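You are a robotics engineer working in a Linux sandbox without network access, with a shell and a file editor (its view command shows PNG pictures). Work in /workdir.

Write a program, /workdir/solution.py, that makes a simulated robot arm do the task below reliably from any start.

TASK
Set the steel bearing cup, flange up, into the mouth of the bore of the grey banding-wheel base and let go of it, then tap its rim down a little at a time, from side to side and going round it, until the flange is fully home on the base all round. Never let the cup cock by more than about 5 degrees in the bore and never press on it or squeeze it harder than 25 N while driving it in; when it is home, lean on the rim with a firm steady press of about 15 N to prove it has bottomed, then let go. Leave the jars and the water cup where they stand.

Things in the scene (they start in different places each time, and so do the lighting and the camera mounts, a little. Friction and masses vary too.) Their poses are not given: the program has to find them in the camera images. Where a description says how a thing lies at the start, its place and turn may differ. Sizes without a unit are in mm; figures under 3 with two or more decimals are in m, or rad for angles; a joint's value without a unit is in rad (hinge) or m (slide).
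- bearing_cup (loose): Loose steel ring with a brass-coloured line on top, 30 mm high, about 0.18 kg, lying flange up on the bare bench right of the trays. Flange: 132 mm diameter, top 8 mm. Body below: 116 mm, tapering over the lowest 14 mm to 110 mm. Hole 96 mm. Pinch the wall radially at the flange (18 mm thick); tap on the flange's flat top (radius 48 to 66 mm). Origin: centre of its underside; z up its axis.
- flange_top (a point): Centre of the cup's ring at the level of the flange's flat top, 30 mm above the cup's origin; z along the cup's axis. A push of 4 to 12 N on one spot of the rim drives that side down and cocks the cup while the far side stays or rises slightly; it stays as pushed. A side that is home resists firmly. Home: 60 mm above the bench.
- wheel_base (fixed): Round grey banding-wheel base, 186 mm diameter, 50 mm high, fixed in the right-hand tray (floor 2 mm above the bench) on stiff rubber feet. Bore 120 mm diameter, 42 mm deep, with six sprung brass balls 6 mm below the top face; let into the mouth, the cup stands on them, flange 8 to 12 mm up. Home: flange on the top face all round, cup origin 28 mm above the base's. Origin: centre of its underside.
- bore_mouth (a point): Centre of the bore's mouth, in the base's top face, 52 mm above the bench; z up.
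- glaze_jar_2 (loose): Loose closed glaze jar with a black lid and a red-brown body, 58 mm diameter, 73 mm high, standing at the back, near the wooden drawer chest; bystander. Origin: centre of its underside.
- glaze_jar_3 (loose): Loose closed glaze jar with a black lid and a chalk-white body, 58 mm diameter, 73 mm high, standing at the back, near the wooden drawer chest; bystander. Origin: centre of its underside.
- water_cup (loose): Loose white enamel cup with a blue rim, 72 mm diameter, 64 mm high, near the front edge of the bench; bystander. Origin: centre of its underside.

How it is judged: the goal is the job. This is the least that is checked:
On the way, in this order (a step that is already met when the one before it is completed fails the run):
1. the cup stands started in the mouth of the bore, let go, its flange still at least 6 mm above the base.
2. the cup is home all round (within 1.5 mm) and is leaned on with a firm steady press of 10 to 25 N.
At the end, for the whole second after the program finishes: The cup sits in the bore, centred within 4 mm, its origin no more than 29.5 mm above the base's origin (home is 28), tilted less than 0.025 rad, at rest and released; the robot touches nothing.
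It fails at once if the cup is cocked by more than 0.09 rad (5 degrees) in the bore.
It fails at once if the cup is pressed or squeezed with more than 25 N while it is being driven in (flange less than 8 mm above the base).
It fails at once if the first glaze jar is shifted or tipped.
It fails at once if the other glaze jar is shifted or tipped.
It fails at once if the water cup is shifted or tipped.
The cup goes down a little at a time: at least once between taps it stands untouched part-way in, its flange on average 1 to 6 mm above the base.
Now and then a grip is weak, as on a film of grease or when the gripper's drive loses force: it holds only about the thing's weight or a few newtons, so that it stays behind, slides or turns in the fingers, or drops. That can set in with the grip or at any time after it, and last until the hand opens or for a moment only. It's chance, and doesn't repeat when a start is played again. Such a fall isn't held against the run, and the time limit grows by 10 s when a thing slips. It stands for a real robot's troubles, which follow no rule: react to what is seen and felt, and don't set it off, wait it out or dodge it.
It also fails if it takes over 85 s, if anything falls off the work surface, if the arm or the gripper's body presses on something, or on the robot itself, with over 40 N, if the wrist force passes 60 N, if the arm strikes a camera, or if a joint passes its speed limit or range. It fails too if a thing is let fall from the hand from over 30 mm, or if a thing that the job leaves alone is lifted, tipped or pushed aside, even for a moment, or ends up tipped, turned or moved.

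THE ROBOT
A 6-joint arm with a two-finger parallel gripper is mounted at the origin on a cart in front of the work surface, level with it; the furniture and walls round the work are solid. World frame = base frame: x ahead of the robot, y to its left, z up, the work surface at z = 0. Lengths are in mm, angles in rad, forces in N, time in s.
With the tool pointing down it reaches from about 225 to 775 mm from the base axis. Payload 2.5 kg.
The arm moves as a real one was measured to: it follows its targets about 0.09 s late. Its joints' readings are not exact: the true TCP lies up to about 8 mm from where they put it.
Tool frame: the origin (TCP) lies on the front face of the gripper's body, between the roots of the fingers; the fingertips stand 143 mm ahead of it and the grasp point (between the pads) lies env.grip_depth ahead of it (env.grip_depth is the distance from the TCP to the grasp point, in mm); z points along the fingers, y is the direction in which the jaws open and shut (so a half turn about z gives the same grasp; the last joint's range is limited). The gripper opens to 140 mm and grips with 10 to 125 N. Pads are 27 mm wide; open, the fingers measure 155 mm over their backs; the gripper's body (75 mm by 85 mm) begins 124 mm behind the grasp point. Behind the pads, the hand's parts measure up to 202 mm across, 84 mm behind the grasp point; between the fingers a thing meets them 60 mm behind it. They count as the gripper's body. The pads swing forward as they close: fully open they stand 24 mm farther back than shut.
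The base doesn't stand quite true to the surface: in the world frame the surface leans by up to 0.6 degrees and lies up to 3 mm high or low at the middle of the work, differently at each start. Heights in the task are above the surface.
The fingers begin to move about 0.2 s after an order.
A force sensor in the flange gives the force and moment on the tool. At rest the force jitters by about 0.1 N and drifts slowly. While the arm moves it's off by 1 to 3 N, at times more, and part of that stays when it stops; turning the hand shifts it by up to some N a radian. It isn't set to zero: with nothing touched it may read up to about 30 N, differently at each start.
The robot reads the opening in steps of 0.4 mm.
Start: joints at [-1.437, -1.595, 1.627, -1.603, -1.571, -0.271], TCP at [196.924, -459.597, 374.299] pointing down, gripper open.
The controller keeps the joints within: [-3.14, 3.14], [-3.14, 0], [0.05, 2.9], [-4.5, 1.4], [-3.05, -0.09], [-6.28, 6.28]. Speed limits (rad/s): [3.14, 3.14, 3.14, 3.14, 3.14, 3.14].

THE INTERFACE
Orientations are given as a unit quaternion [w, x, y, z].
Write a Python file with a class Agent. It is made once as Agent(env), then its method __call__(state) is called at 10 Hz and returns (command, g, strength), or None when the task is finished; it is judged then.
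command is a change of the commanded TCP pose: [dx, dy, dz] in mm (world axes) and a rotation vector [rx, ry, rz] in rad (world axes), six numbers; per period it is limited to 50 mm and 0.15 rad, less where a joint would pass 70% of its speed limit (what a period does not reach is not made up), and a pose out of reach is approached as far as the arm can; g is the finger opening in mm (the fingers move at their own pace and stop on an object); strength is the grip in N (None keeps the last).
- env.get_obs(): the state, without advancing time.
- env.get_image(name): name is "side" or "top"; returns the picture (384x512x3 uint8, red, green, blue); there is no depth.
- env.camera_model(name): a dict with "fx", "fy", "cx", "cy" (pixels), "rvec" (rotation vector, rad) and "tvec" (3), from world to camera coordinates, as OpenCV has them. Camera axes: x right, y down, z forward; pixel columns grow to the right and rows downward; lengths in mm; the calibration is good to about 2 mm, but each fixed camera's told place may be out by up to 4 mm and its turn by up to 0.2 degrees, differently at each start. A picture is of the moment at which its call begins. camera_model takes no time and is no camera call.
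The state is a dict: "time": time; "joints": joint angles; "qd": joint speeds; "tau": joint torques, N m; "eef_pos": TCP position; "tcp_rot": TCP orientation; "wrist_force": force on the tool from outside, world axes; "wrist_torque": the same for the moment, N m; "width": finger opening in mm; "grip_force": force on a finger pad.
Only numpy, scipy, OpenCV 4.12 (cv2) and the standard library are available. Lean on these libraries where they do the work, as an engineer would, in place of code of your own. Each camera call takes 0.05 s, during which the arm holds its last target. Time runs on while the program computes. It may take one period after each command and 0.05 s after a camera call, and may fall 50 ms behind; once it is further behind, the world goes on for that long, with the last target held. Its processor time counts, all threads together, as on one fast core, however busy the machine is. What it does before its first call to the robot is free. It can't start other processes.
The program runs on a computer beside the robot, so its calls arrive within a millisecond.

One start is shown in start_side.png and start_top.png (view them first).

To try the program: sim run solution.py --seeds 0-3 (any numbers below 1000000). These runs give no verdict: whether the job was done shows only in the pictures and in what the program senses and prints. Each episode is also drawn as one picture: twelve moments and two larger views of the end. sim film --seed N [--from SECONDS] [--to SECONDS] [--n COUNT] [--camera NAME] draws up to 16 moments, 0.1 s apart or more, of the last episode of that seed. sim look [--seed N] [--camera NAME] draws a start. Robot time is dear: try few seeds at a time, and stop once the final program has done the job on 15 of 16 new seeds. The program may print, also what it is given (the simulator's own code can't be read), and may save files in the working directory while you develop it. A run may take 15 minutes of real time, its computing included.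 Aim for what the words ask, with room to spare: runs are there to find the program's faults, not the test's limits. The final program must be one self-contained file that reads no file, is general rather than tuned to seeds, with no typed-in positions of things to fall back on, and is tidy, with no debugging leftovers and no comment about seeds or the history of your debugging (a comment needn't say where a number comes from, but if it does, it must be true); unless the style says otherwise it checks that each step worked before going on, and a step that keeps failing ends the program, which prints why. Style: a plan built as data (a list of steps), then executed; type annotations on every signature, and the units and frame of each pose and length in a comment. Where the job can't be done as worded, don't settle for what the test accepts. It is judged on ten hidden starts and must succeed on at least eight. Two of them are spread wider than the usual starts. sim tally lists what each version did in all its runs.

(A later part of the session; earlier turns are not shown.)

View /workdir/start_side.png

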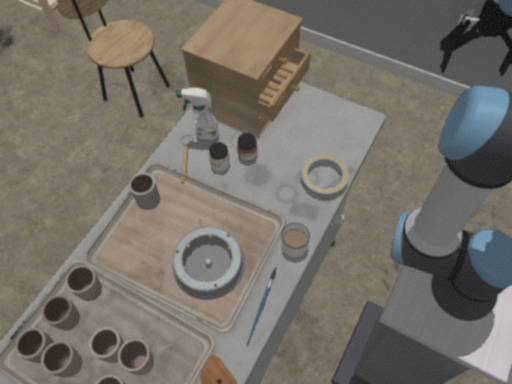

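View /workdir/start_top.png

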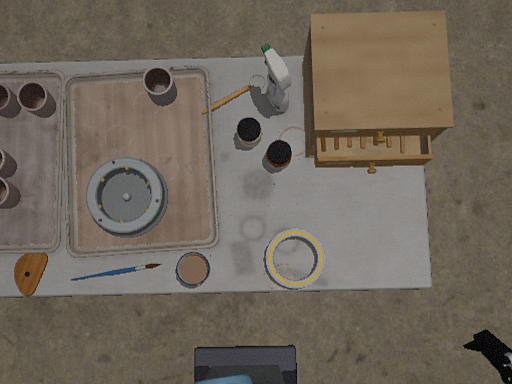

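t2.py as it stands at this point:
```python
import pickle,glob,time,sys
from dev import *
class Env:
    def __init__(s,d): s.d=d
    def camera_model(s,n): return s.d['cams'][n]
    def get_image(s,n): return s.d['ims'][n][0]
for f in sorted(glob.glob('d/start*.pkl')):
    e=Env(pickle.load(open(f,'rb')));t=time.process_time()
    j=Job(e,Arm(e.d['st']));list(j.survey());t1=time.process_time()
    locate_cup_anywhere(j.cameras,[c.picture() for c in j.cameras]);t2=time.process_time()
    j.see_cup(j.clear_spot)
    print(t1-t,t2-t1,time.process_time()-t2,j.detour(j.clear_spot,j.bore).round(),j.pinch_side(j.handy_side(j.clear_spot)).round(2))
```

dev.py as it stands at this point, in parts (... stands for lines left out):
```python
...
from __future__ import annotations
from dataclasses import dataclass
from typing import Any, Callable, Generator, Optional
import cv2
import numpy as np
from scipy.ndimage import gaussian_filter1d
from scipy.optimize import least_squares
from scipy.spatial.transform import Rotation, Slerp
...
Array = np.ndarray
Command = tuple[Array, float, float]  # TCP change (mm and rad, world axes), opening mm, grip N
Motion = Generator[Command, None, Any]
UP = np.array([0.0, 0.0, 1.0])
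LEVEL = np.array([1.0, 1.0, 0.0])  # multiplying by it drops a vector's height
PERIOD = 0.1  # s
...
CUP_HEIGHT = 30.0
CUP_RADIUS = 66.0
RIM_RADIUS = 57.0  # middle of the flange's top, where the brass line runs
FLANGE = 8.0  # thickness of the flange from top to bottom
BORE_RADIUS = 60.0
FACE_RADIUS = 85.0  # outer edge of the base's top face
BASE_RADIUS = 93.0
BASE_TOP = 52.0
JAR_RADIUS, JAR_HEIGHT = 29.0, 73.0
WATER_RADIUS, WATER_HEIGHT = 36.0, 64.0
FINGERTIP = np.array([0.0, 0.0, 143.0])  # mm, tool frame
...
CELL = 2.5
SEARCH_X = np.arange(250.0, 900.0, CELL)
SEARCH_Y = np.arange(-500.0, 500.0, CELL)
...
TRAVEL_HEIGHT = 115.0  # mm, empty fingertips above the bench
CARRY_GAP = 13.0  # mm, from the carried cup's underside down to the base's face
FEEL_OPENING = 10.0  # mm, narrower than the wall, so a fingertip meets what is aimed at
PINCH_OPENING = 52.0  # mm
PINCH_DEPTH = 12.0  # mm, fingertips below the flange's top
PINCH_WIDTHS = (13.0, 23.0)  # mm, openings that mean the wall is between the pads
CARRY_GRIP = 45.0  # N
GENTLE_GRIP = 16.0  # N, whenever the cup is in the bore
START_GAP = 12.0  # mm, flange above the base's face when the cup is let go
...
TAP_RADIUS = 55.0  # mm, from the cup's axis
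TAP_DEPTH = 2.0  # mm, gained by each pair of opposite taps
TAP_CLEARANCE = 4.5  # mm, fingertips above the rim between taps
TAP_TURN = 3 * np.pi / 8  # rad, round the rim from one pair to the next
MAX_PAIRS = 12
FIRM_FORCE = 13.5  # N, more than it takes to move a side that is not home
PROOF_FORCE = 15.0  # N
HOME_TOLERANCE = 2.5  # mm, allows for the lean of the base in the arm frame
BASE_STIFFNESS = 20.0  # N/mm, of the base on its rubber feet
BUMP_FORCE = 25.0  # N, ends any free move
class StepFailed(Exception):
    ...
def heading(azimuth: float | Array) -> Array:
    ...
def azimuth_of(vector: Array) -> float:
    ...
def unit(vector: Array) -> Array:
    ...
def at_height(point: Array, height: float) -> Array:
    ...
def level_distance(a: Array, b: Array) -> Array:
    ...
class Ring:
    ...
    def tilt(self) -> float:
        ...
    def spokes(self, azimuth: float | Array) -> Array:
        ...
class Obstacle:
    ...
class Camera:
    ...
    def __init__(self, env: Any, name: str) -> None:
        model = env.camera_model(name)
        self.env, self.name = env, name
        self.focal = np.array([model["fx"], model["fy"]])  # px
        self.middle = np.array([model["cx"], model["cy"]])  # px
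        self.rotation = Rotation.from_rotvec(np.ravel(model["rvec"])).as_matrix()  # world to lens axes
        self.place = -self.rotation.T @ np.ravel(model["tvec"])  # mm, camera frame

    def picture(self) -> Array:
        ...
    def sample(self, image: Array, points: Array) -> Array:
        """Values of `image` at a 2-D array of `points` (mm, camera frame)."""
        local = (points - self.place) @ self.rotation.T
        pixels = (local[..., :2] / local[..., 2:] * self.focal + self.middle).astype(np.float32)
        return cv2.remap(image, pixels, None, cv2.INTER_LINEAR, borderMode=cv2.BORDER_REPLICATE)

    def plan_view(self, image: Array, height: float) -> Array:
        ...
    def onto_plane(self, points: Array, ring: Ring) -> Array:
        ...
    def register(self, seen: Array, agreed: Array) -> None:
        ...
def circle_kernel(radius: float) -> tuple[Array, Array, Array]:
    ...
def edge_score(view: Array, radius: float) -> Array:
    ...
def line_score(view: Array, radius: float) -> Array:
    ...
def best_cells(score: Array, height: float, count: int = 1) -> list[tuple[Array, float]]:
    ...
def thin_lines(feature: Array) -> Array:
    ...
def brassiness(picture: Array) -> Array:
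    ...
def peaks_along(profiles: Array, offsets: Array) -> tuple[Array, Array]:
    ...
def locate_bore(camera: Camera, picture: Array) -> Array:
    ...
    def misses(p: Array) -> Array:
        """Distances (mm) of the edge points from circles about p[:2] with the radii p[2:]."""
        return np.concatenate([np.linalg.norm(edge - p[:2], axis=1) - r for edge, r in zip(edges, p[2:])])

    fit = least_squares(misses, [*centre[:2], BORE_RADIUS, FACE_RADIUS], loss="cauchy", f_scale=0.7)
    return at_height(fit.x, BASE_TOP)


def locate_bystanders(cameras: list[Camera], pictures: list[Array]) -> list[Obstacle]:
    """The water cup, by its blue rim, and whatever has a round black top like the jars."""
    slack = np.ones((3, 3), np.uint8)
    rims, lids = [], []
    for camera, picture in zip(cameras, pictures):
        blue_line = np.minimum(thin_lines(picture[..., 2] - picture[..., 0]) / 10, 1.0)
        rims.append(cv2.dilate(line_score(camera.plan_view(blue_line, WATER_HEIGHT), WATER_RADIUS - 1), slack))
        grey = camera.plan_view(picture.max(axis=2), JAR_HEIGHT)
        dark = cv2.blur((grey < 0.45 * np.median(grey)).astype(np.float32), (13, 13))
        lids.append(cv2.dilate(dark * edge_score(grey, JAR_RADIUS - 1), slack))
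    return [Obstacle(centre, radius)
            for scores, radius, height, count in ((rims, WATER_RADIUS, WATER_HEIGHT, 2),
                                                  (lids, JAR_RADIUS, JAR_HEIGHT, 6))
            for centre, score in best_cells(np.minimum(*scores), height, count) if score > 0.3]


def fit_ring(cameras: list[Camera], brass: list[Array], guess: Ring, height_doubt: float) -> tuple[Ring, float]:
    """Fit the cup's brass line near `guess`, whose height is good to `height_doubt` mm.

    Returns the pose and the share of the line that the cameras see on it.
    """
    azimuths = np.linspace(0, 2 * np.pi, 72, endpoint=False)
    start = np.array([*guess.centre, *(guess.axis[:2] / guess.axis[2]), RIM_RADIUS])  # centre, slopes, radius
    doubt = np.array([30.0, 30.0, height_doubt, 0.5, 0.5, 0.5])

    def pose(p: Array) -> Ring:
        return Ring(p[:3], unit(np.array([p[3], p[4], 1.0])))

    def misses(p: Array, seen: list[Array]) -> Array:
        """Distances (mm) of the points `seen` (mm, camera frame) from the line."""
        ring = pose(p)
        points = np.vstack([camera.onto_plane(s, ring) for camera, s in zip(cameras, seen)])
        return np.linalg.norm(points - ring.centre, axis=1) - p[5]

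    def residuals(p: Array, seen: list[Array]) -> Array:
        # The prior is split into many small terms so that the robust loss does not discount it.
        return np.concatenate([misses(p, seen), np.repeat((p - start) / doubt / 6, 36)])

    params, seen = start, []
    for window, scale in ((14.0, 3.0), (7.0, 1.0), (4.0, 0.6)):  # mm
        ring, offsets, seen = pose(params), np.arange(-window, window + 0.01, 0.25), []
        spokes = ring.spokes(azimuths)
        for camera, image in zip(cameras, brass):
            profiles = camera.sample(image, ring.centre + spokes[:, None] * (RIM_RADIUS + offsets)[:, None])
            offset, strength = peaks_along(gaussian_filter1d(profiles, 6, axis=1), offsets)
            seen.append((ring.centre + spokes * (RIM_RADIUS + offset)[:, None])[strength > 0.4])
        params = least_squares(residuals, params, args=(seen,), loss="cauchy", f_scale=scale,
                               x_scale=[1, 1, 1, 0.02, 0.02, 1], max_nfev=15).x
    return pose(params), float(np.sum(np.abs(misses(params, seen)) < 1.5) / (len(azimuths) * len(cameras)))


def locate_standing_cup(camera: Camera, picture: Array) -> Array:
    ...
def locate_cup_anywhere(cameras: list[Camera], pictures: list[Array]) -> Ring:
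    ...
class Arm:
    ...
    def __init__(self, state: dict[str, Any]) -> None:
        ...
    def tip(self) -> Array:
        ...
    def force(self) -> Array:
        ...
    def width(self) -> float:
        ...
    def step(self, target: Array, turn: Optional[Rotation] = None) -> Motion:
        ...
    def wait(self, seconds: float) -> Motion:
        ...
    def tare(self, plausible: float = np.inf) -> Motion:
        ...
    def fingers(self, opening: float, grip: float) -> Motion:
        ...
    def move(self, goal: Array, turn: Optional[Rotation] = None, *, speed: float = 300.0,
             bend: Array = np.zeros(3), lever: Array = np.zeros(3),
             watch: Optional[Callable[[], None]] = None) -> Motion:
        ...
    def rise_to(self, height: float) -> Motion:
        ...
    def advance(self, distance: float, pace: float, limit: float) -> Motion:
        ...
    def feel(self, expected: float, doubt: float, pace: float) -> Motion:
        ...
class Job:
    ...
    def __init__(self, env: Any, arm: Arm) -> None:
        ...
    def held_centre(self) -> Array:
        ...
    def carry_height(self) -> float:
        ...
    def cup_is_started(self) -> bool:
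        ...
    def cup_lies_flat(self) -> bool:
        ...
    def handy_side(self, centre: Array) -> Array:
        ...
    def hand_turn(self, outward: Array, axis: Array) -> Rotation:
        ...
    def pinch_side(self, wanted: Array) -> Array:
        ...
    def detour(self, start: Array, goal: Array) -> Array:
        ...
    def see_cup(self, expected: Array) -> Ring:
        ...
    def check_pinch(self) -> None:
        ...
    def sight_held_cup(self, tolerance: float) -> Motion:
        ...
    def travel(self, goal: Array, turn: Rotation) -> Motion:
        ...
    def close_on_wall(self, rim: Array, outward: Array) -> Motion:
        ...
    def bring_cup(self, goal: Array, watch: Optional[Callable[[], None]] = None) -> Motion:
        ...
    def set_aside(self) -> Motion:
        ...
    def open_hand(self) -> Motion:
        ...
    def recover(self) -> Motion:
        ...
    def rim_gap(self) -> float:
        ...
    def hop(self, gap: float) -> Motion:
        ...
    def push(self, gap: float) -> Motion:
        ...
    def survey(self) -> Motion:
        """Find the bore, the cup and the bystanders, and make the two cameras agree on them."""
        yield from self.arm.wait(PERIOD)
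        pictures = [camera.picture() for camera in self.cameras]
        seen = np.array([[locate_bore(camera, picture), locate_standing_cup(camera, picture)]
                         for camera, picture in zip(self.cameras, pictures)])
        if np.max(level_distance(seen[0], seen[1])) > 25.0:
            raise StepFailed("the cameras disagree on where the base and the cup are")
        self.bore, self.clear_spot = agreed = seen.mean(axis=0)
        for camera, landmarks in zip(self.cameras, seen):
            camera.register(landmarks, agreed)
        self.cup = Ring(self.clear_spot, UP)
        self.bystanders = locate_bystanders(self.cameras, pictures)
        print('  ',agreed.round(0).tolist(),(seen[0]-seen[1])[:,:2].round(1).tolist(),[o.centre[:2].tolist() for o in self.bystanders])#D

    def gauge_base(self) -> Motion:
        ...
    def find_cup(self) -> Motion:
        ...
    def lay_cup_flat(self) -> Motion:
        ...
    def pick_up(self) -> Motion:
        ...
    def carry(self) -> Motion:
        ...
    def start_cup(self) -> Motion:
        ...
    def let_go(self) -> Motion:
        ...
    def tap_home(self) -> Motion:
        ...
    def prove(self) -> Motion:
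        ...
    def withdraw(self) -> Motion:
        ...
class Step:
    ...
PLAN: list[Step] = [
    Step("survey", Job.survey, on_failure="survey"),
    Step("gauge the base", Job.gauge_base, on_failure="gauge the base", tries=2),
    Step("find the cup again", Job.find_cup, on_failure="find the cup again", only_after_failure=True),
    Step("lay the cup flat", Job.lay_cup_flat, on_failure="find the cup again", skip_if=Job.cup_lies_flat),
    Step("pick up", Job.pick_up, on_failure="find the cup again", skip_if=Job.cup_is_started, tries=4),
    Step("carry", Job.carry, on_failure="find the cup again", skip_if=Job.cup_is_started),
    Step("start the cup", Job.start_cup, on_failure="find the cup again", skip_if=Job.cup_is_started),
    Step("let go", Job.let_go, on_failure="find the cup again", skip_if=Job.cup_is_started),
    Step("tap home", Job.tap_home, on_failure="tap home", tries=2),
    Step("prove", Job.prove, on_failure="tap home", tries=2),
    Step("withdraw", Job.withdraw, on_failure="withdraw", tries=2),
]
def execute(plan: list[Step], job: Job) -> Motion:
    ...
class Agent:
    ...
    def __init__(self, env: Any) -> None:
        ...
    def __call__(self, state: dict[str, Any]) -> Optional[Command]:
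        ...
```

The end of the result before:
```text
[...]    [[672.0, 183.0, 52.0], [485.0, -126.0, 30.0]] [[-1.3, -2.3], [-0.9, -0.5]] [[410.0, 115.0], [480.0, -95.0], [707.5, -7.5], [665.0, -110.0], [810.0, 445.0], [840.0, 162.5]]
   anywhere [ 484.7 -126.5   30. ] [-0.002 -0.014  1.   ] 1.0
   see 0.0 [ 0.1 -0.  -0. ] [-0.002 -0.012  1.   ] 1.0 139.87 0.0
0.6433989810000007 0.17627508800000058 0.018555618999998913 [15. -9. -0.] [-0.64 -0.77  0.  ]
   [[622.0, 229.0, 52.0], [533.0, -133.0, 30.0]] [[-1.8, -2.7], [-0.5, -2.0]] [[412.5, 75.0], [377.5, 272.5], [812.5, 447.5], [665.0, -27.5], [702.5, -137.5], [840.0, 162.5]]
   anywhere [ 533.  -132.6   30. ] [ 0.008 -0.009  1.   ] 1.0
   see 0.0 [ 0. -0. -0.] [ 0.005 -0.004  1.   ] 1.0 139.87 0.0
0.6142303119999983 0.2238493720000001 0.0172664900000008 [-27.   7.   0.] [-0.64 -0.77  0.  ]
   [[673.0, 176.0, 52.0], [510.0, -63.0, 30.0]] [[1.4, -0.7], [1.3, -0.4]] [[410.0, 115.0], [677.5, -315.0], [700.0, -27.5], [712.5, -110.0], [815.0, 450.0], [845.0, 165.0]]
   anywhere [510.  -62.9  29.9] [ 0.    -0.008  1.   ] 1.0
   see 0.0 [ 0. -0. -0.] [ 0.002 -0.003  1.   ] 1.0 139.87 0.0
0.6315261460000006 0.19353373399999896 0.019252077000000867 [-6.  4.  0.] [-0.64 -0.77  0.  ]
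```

```bash
cd /workdir; python3 - <<'E'
s=open('dev.py').read()
a=s.index("    return [Obstacle(centre, radius)\n");b=s.index("def fit_ring")
s=s[:a]+'''    cups = [Obstacle(centre, WATER_RADIUS) for centre, score in best_cells(np.minimum(*rims), WATER_HEIGHT, 4)
            if score > 0.3 and np.min(level_distance(taken, centre)) > CUP_RADIUS + WATER_RADIUS / 2]
    jars = [Obstacle(centre, JAR_RADIUS) for centre, score in best_cells(np.minimum(*lids), JAR_HEIGHT, 6)
            if score > 0.3]
    return cups[:1] + jars


'''+s[b:]
s=s.replace('''pictures: list[Array]) -> list[Obstacle]:
    """The water cup, by its blue rim, and whatever has a round black top like the jars."""''','''pictures: list[Array], taken: Array) -> list[Obstacle]:
    """The water cup, by its blue rim, and whatever has a round black top like the jars.

    `taken` holds the centres of the base and the bearing cup (mm, camera frame).
    """''')
s=s.replace("locate_bystanders(self.cameras, pictures)","locate_bystanders(self.cameras, pictures, agreed)")
s=s.replace('''        local = (points - self.place) @ self.rotation.T
        pixels = (local[..., :2] / local[..., 2:] * self.focal + self.middle).astype(np.float32)
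''','''        projection = self.lens @ np.column_stack([self.rotation, -self.rotation @ self.place])
        pixels = cv2.perspectiveTransform(points.astype(np.float32), projection)
''')
s=s.replace('''        self.focal = np.array([model["fx"], model["fy"]])  # px
        self.middle = np.array([model["cx"], model["cy"]])  # px
''','''        self.lens = np.array([[model["fx"], 0, model["cx"]], [0, model["fy"], model["cy"]], [0, 0, 1]])  # px
''')
open('dev.py','w').write(s)
E
python3 t2.py | cut -c1-220; sim run dev.py --seeds 2-4
```

```text
   [[673.0, 233.0, 52.0], [441.0, -167.0, 30.0]] [[0.3, -5.4], [-1.7, -8.4]] [[422.5, 102.5], [660.0, -12.5], [702.5, -95.0], [817.5, 452.5], [847.5, 167.5]]
   anywhere [ 440.8 -167.    30. ] [-0.007 -0.012  1.   ] 1.0
   see 0.0 [-0.  0. -0.] [-0.007 -0.013  1.   ] 1.0 139.87 0.0
0.6202394039999999 1.609495913 0.01881209100000003 [-10.   6.   0.] [-0.77 -0.64  0.  ]
   [[679.0, 193.0, 52.0], [546.0, -64.0, 30.0]] [[-2.9, 4.5], [-2.3, 6.9]] [[407.5, 122.5], [665.0, -97.5], [732.5, -20.0], [807.5, 447.5], [837.5, 165.0]]
   anywhere [546.3 -63.7  30.2] [ 0.011 -0.012  1.   ] 1.0
   see 0.0 [-0. -0. -0.] [ 0.007 -0.     1.   ] 1.0 139.87 0.0
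0.587458576 0.11294769099999957 0.020878536000000558 [-45.  23.   0.] [-0.64 -0.77  0.  ]
   [[673.0, 253.0, 52.0], [522.0, -144.0, 30.0]] [[8.1, -4.0], [6.4, -5.5]] [[412.5, 137.5], [675.0, -52.5], [697.5, -120.0], [815.0, 450.0], [842.5, 165.0]]
   anywhere [ 522.3 -143.8   29.9] [ 0.001 -0.01   1.   ] 1.0
   see 0.0 [-0.  0. -0.] [ 0.    -0.008  1.   ] 1.0 139.87 0.0
0.6043420250000002 0.10796106400000038 0.020760351999999926 [-40.  15.   0.] [-0.64 -0.77  0.  ]
   [[592.0, 230.0, 52.0], [450.0, -65.0, 30.0]] [[-0.7, -4.4], [0.1, -2.4]] [[410.0, 127.5], [707.5, -125.0], [675.0, -17.5], [812.5, 445.0]]
   anywhere [449.9 -65.3  30.1] [-0.008 -0.011  1.   ] 1.0
   see 0.0 [ 0. -0. -0.] [-0.01  -0.002  1.   ] 1.0 139.87 0.0
0.6193114909999995 0.1039435210000006 0.020107595999999894 [ 30. -14.  -0.] [-0.64 -0.77  0.  ]
   [[647.0, 206.0, 52.0], [528.0, -112.0, 30.0]] [[-2.4, -1.4], [-4.6, 1.3]] [[415.0, 135.0], [675.0, -37.5], [702.5, -127.5], [807.5, 445.0], [835.0, 162.5]]
   anywhere [ 528.3 -112.    30. ] [ 0.011 -0.01   1.   ] 1.0
   see 0.0 [ 0. -0. -0.] [ 0.01  -0.002  1.   ] 1.0 139.87 0.0
0.6077512040000004 0.10745368699999958 0.018664783000000185 [-32.  12.   0.] [-0.64 -0.77  0.  ]
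   [[672.0, 183.0, 52.0], [485.0, -126.0, 30.0]] [[-1.3, -2.3], [-0.9, -0.5]] [[410.0, 115.0], [707.5, -7.5], [665.0, -110.0], [810.0, 445.0], [840.0, 162.5]]
   anywhere [ 484.7 -126.5   30. ] [-0.002 -0.014  1.   ] 1.0
   see 0.0 [ 0.1 -0.  -0. ] [-0.002 -0.012  1.   ] 1.0 139.87 0.0
0.6034094869999995 0.10103214000000005 0.018025998000000598 [-15.   9.   0.] [-0.64 -0.77  0.  ]
   [[622.0, 229.0, 52.0], [533.0, -133.0, 30.0]] [[-1.8, -2.7], [-0.5, -2.0]] [[412.5, 75.0], [812.5, 447.5], [665.0, -27.5], [702.5, -137.5], [840.0, 162.5]]
   anywhere [ 533.  -132.6   30. ] [ 0.008 -0.009  1.   ] 1.0
   see 0.0 [ 0. -0. -0.] [ 0.005 -0.004  1.   ] 1.0 139.87 0.0
0.59060515 0.10063593400000048 0.016450392999999508 [-27.   7.   0.] [-0.64 -0.77  0.  ]
   [[673.0, 176.0, 52.0], [510.0, -63.0, 30.0]] [[1.4, -0.7], [1.3, -0.4]] [[410.0, 115.0], [700.0, -27.5], [712.5, -110.0], [815.0, 450.0], [845.0, 165.0]]
   anywhere [510.  -62.9  29.9] [ 0.    -0.008  1.   ] 1.0
   see 0.0 [ 0. -0. -0.] [ 0.002 -0.003  1.   ] 1.0 139.87 0.0
0.5861456180000006 0.09905082799999931 0.01786487200000053 [-6.  4.  0.] [-0.64 -0.77  0.  ]
seed 2: ran (54.43 s, 0.23 s of it while the program computed)
  peaks (forces smoothed over 0.04 s; joint_speed as a share of its limit): {'wrist_N': 16.8, 'joint_speed': 0.36}
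  printed:
    0.0 survey
       [[673.0, 233.0, 52.0], [441.0, -167.0, 30.0]] [[0.3, -5.3], [-1.7, -8.4]] [[422.5, 102.5], [660.0, -12.5], [702.5, -95.0], [817.5, 452.5], [847.5, 167.5]]
    0.1 gauge the base
       face 58.2
    4.7 pick up
       see 12.1 [ 0.3  4.4 -0. ] [-0.008 -0.009  1.   ] 0.89 16.548000000000002 42.7
       rim 31.5 offset [-0.3 -4.4  6.2]
       see 12.9 [-0.2  0.2 -0. ] [ 0.007 -0.007  1.   ] 0.9 16.154 41.9
    12.9 carry
       see 15.3 [-0.2 -2.2 -0. ] [0.01  0.001 1.   ] 0.88 16.154 41.9
       see 15.7 [-0.  0. -0.] [ 0.004 -0.     1.   ] 0.88 16.154 41.9
    15.8 start the cup
         ins 24.0 [ 0.6  0.3 -0.3] 16.154 42
         ins 23.0 [ 0.5  0.1 -0.3] 16.154 42
         ins 22.0 [ 0.5 -0.2 -0. ] 16.154 42
         ins 21.0 [-0.1  0.4  0.1] 16.154 42
         ins 20.0 [ 0.2 -0.4 -0. ] 16.154 42
         ins 19.0 [ 0.3 -0.3  0.1] 16.154 42
         ins 18.0 [-0.  -0.6  0.4] 16.154 42
         ins 17.0 [ 0.8 -0.4 -0.8] 16.154 42
         ins 16.0 [ 0.3 -0.5 -0.2] 16.154 42
         ins 15.0 [ 0.8 -0.5  0.2] 16.154 42
         ins 14.0 [ 1.  -0.8  1. ] 16.154 42
         ins 13.0 [ 1.4 -1.5  0.9] 16.154 43
         ins 12.0 [ 1.7 -1.4  1.9] 16.154 43
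    17.5 let go
       see 18.4 [ 1.1 -1.  -0. ] [0.    0.001 1.   ] 0.9 44.128 0.0
    18.4 tap home
       tap 20.5 az 4.6 want 10.0 got 9.93 F 1.9 [ 0.2 -0.7]
       tap 22.6 az 1.5 want 10.0 got 10.16 F 1.8 [0.3 0.6]
       tap 24.5 az 2.7 want 8.0 got 8.17 F 2.6 [-1.3  0.6]
       tap 26.6 az 5.8 want 8.0 got 8.13 F 1.7 [ 0.8 -1.1]
       tap 28.6 az 0.7 want 6.2 got 5.77 F 2.7 [0.8 1.1]
       tap 30.8 az 3.8 want 6.2 got 5.82 F 3.0 [-1.5 -1.4]
       tap 32.8 az 5.0 want 3.8 got 3.32 F 2.6 [ 0.1 -1.3]
       tap 35.0 az 1.9 want 3.8 got 3.59 F 2.3 [-0.7  1.7]
       tap 36.9 az 3.1 want 1.5 got 1.37 F 1.7 [-1.8 -0. ]
       tap 39.0 az 6.2 want 1.5 got 1.68 F 2.4 [ 1.2 -0.1]
       tap 41.1 az 1.1 want -3.5 got 1.12 F 14.3 [-4.9 -1.4]
       tap 43.5 az 4.2 want -3.5 got -0.04 F 14.5 [-5.9 -1.6]
       tap 45.5 az 5.4 want -3.5 got 0.46 F 14.4 [-5.9 -0.5]
       tap 47.6 az 2.3 want -3.5 got 0.75 F 14.4 [-6.  -1.1]
    47.6 prove
       tap 49.6 az 3.4 want -3.5 got 0.05 F 15.2 [-7.  -1.3]
       lean [15.1 15.  15.1 15.  14.9 15.1 15.1 15. ] [0.05 0.06 0.05 0.04 0.04 0.06 0.05 0.05]
    51.8 withdraw
       see 53.1 [ 1.8 -0.9 -0. ] [-0.003 -0.01   1.   ] 1.0 -0.0 0.0
    53.1 s: the cup is home and has stood the press
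seed 3: ran (53.69 s, 0.19 s of it while the program computed)
  peaks (forces smoothed over 0.04 s; joint_speed as a share of its limit): {'wrist_N': 16.4, 'joint_speed': 0.38}
  printed:
    0.0 survey
       [[592.0, 230.0, 52.0], [450.0, -65.0, 30.0]] [[-0.6, -4.4], [0.1, -2.5]] [[410.0, 127.5], [707.5, -125.0], [675.0, -17.5], [812.5, 445.0]]
    0.1 gauge the base
       face 54.7
    5.0 pick up
       see 11.7 [-4.2 -2.5 -0. ] [-0.011 -0.005  1.   ] 0.88 16.154 43.8
       rim 29.7 offset [4.2 2.5 2.7]
       see 12.4 [-0.1  0.9 -0. ] [-0.008  0.004  1.   ] 0.88 16.154 43.2
    12.4 carry
       see 14.4 [-0.7 -3.  -0. ] [0.    0.003 1.   ] 0.86 16.154 43.2
       see 14.8 [ 0.1 -0.  -0. ] [-0.002  0.002  1.   ] 0.88 16.154 43.2
    15.0 start the cup
         ins 24.0 [ 0.5  0.2 -0.2] 16.154 43
         ins 23.0 [0.2 0.1 0.2] 16.154 43
         ins 22.0 [1.  0.3 0.6] 16.154 43
         ins 21.0 [1.1 0.3 0.5] 16.154 43
         ins 20.0 [ 0.7 -0.1  0.6] 16.154 43
         ins 19.0 [ 0.7 -0.3  0.4] 16.154 43
         ins 18.0 [-0.1 -0.  -0.2] 16.154 43
         ins 17.0 [ 0.8 -0.4  0.8] 16.154 43
         ins 16.0 [ 1.  -0.3  1.5] 16.154 43
         ins 15.0 [ 1.1 -1.2  1.8] 16.154 43
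         ins 14.0 [ 1.1 -1.8  1.8] 16.154 44
         ins 13.0 [ 0.8 -1.8  2.2] 16.154 44
         ins 12.0 [ 0.9 -2.2  2.8] 16.154 44
    16.7 let go
       see 17.6 [ 1.  -1.2 -0. ] [-0.005 -0.007  1.   ] 0.88 44.128 0.0
    17.6 tap home
       tap 20.0 az 1.0 want 10.0 got 10.12 F 2.2 [0.7 1.3]
       tap 22.1 az 4.1 want 10.0 got 9.87 F 1.4 [-0.5 -1.3]
       tap 24.0 az 5.3 want 8.0 got 8.06 F 2.6 [ 0.1 -0.5]
       tap 26.1 az 2.1 want 8.0 got 7.98 F 1.6 [-0.4  1.4]
       tap 28.0 az 3.3 want 6.0 got 5.95 F 2.7 [-1.8 -0.6]
       tap 30.2 az 0.2 want 6.0 got 5.71 F 2.6 [ 1.  -0.1]
       tap 32.1 az 1.4 want 3.8 got 3.95 F 2.4 [-0.3  0.9]
       tap 34.3 az 4.5 want 3.8 got 3.31 F 1.9 [ 0.  -1.3]
       tap 36.2 az 5.7 want 1.6 got 1.87 F 3.7 [-0.5 -0.3]
       tap 38.3 az 2.5 want 1.6 got 1.37 F 0.6 [-1.   0.3]
       tap 40.4 az 3.7 want -3.5 got 0.09 F 14.9 [-5.8 -1.4]
       tap 42.6 az 0.6 want -3.5 got 1.74 F 14.8 [-4.9 -1.2]
       tap 44.6 az 1.7 want -3.5 got 1.04 F 15.2 [-6.  -1.2]
       tap 46.8 az 4.9 want -3.5 got 0.84 F 15.4 [-4.8 -1.7]
    46.8 prove
       tap 48.7 az 6.1 want -3.5 got 1.65 F 15.2 [-6.3 -0.4]
       lean [15.2 15.3 14.9 15.1 14.9 15.1 14.8 15.1] [1.65 1.66 1.65 1.66 1.64 1.66 1.65 1.65]
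    50.9 withdraw
       see 52.3 [ 2.2 -1.5 -0. ] [-0.006 -0.002  1.   ] 1.0 -0.0 0.0
    52.3 s: the cup is home and has stood the press
seed 4: ran (52.93 s, 0.33 s of it while the program computed)
  peaks (forces smoothed over 0.04 s; joint_speed as a share of its limit): {'wrist_N': 16.62, 'joint_speed': 0.36}
  printed:
    0.0 survey
       [[647.0, 206.0, 52.0], [528.0, -112.0, 30.0]] [[-2.5, -1.3], [-4.7, 1.3]] [[415.0, 135.0], [675.0, -37.5], [702.5, -127.5], [807.5, 445.0], [835.0, 162.5]]
    0.1 gauge the base
       face 59.3
    4.6 pick up
       see 10.8 [-7.   1.8 -0. ] [ 0.006 -0.006  1.   ] 0.89 16.154 46.5
       rim 37.6 offset [ 7.  -1.8  7.3]
       see 11.6 [-0.2  0.8 -0. ] [0.013 0.006 1.   ] 0.89 16.154 45.8
    11.6 carry
       see 13.5 [-0. -4. -0.] [0.009 0.011 1.   ] 0.88 16.154 45.8
       see 14.0 [ 0.  -0.1 -0. ] [0.012 0.011 1.   ] 0.88 16.154 45.8
    14.1 start the cup
         ins 24.0 [-0.2  0.6  0.5] 16.154 46
         ins 23.0 [-0.2  0.3  0.1] 16.154 46
         ins 22.0 [ 0.1 -0.3  0.5] 16.154 46
         ins 21.0 [0.1 0.1 0.4] 16.154 46
         ins 20.0 [ 0.1 -0.5  0.3] 16.154 46
         ins 19.0 [ 0.2 -0.1  0.2] 16.154 46
         ins 18.0 [ 0.2 -0.2  0.4] 16.154 46
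         ins 17.0 [ 0.9 -0.5  0.4] 16.154 46
         ins 16.0 [ 0.9 -0.4  1.5] 16.154 46
         ins 15.0 [ 1.6 -1.   1.5] 16.154 46
         ins 14.0 [ 1.6 -0.6  1.6] 16.154 46
         ins 13.0 [ 2.  -0.9  2.2] 16.154 46
         ins 12.0 [ 1.  -1.2  3.3] 16.154 46
    15.8 let go
       see 16.7 [ 1.2 -1.  -0. ] [0.014 0.006 1.   ] 0.9 44.128 0.0
    16.7 tap home
       tap 19.0 az 3.6 want 10.0 got 9.74 F 1.6 [-1.1 -0.8]
       tap 21.1 az 0.4 want 10.0 got 10.04 F 1.9 [-0.   0.7]
       tap 23.0 az 1.6 want 7.9 got 7.80 F 1.7 [0.2 0.8]
       tap 25.1 az 4.8 want 7.9 got 7.92 F 2.0 [ 0.2 -1.4]
       tap 27.0 az 5.9 want 5.9 got 5.93 F 2.2 [ 0.3 -0.1]
       tap 29.2 az 2.8 want 5.9 got 5.50 F 3.0 [-1.4  1.6]
       tap 31.1 az 4.0 want 3.7 got 3.75 F 1.9 [-1.3 -1. ]
       tap 33.3 az 0.8 want 3.7 got 3.43 F 2.5 [1.3 1. ]
       tap 35.2 az 2.0 want 1.6 got 1.53 F 2.1 [-0.7  1.3]
       tap 37.4 az 5.1 want 1.6 got 1.02 F 1.4 [ 0.3 -1.1]
       tap 39.6 az 0.0 want -3.5 got -0.09 F 14.0 [-4.4 -0. ]
       tap 41.9 az 3.2 want -3.5 got 0.05 F 15.3 [-6.4 -1.3]
       tap 43.8 az 4.4 want -3.5 got 0.03 F 14.1 [-5.5 -0.4]
       tap 46.0 az 1.2 want -3.5 got 0.01 F 14.7 [-5.8 -0.8]
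    46.0 prove
       tap 48.0 az 2.4 want -3.5 got 0.04 F 15.6 [-6.7 -1.1]
       lean [15.5 14.9 15.1 15.1 14.9 15.1 15.3 15. ] [0.05 0.03 0.04 0.04 0.04 0.05 0.07 0.04]
    50.2 withdraw
       see 51.6 [ 2.3 -1.1 -0. ] [ 0.01  -0.005  1.   ] 1.0 0.0 0.0
    51.6 s: the cup is home and has stood the press
seed 2 drawn, picture: /workdir/pics/film_12_2.png
seed 3 drawn, picture: /workdir/pics/film_12_3.png
seed 4 drawn, picture: /workdir/pics/film_12_4.png
3 run
```

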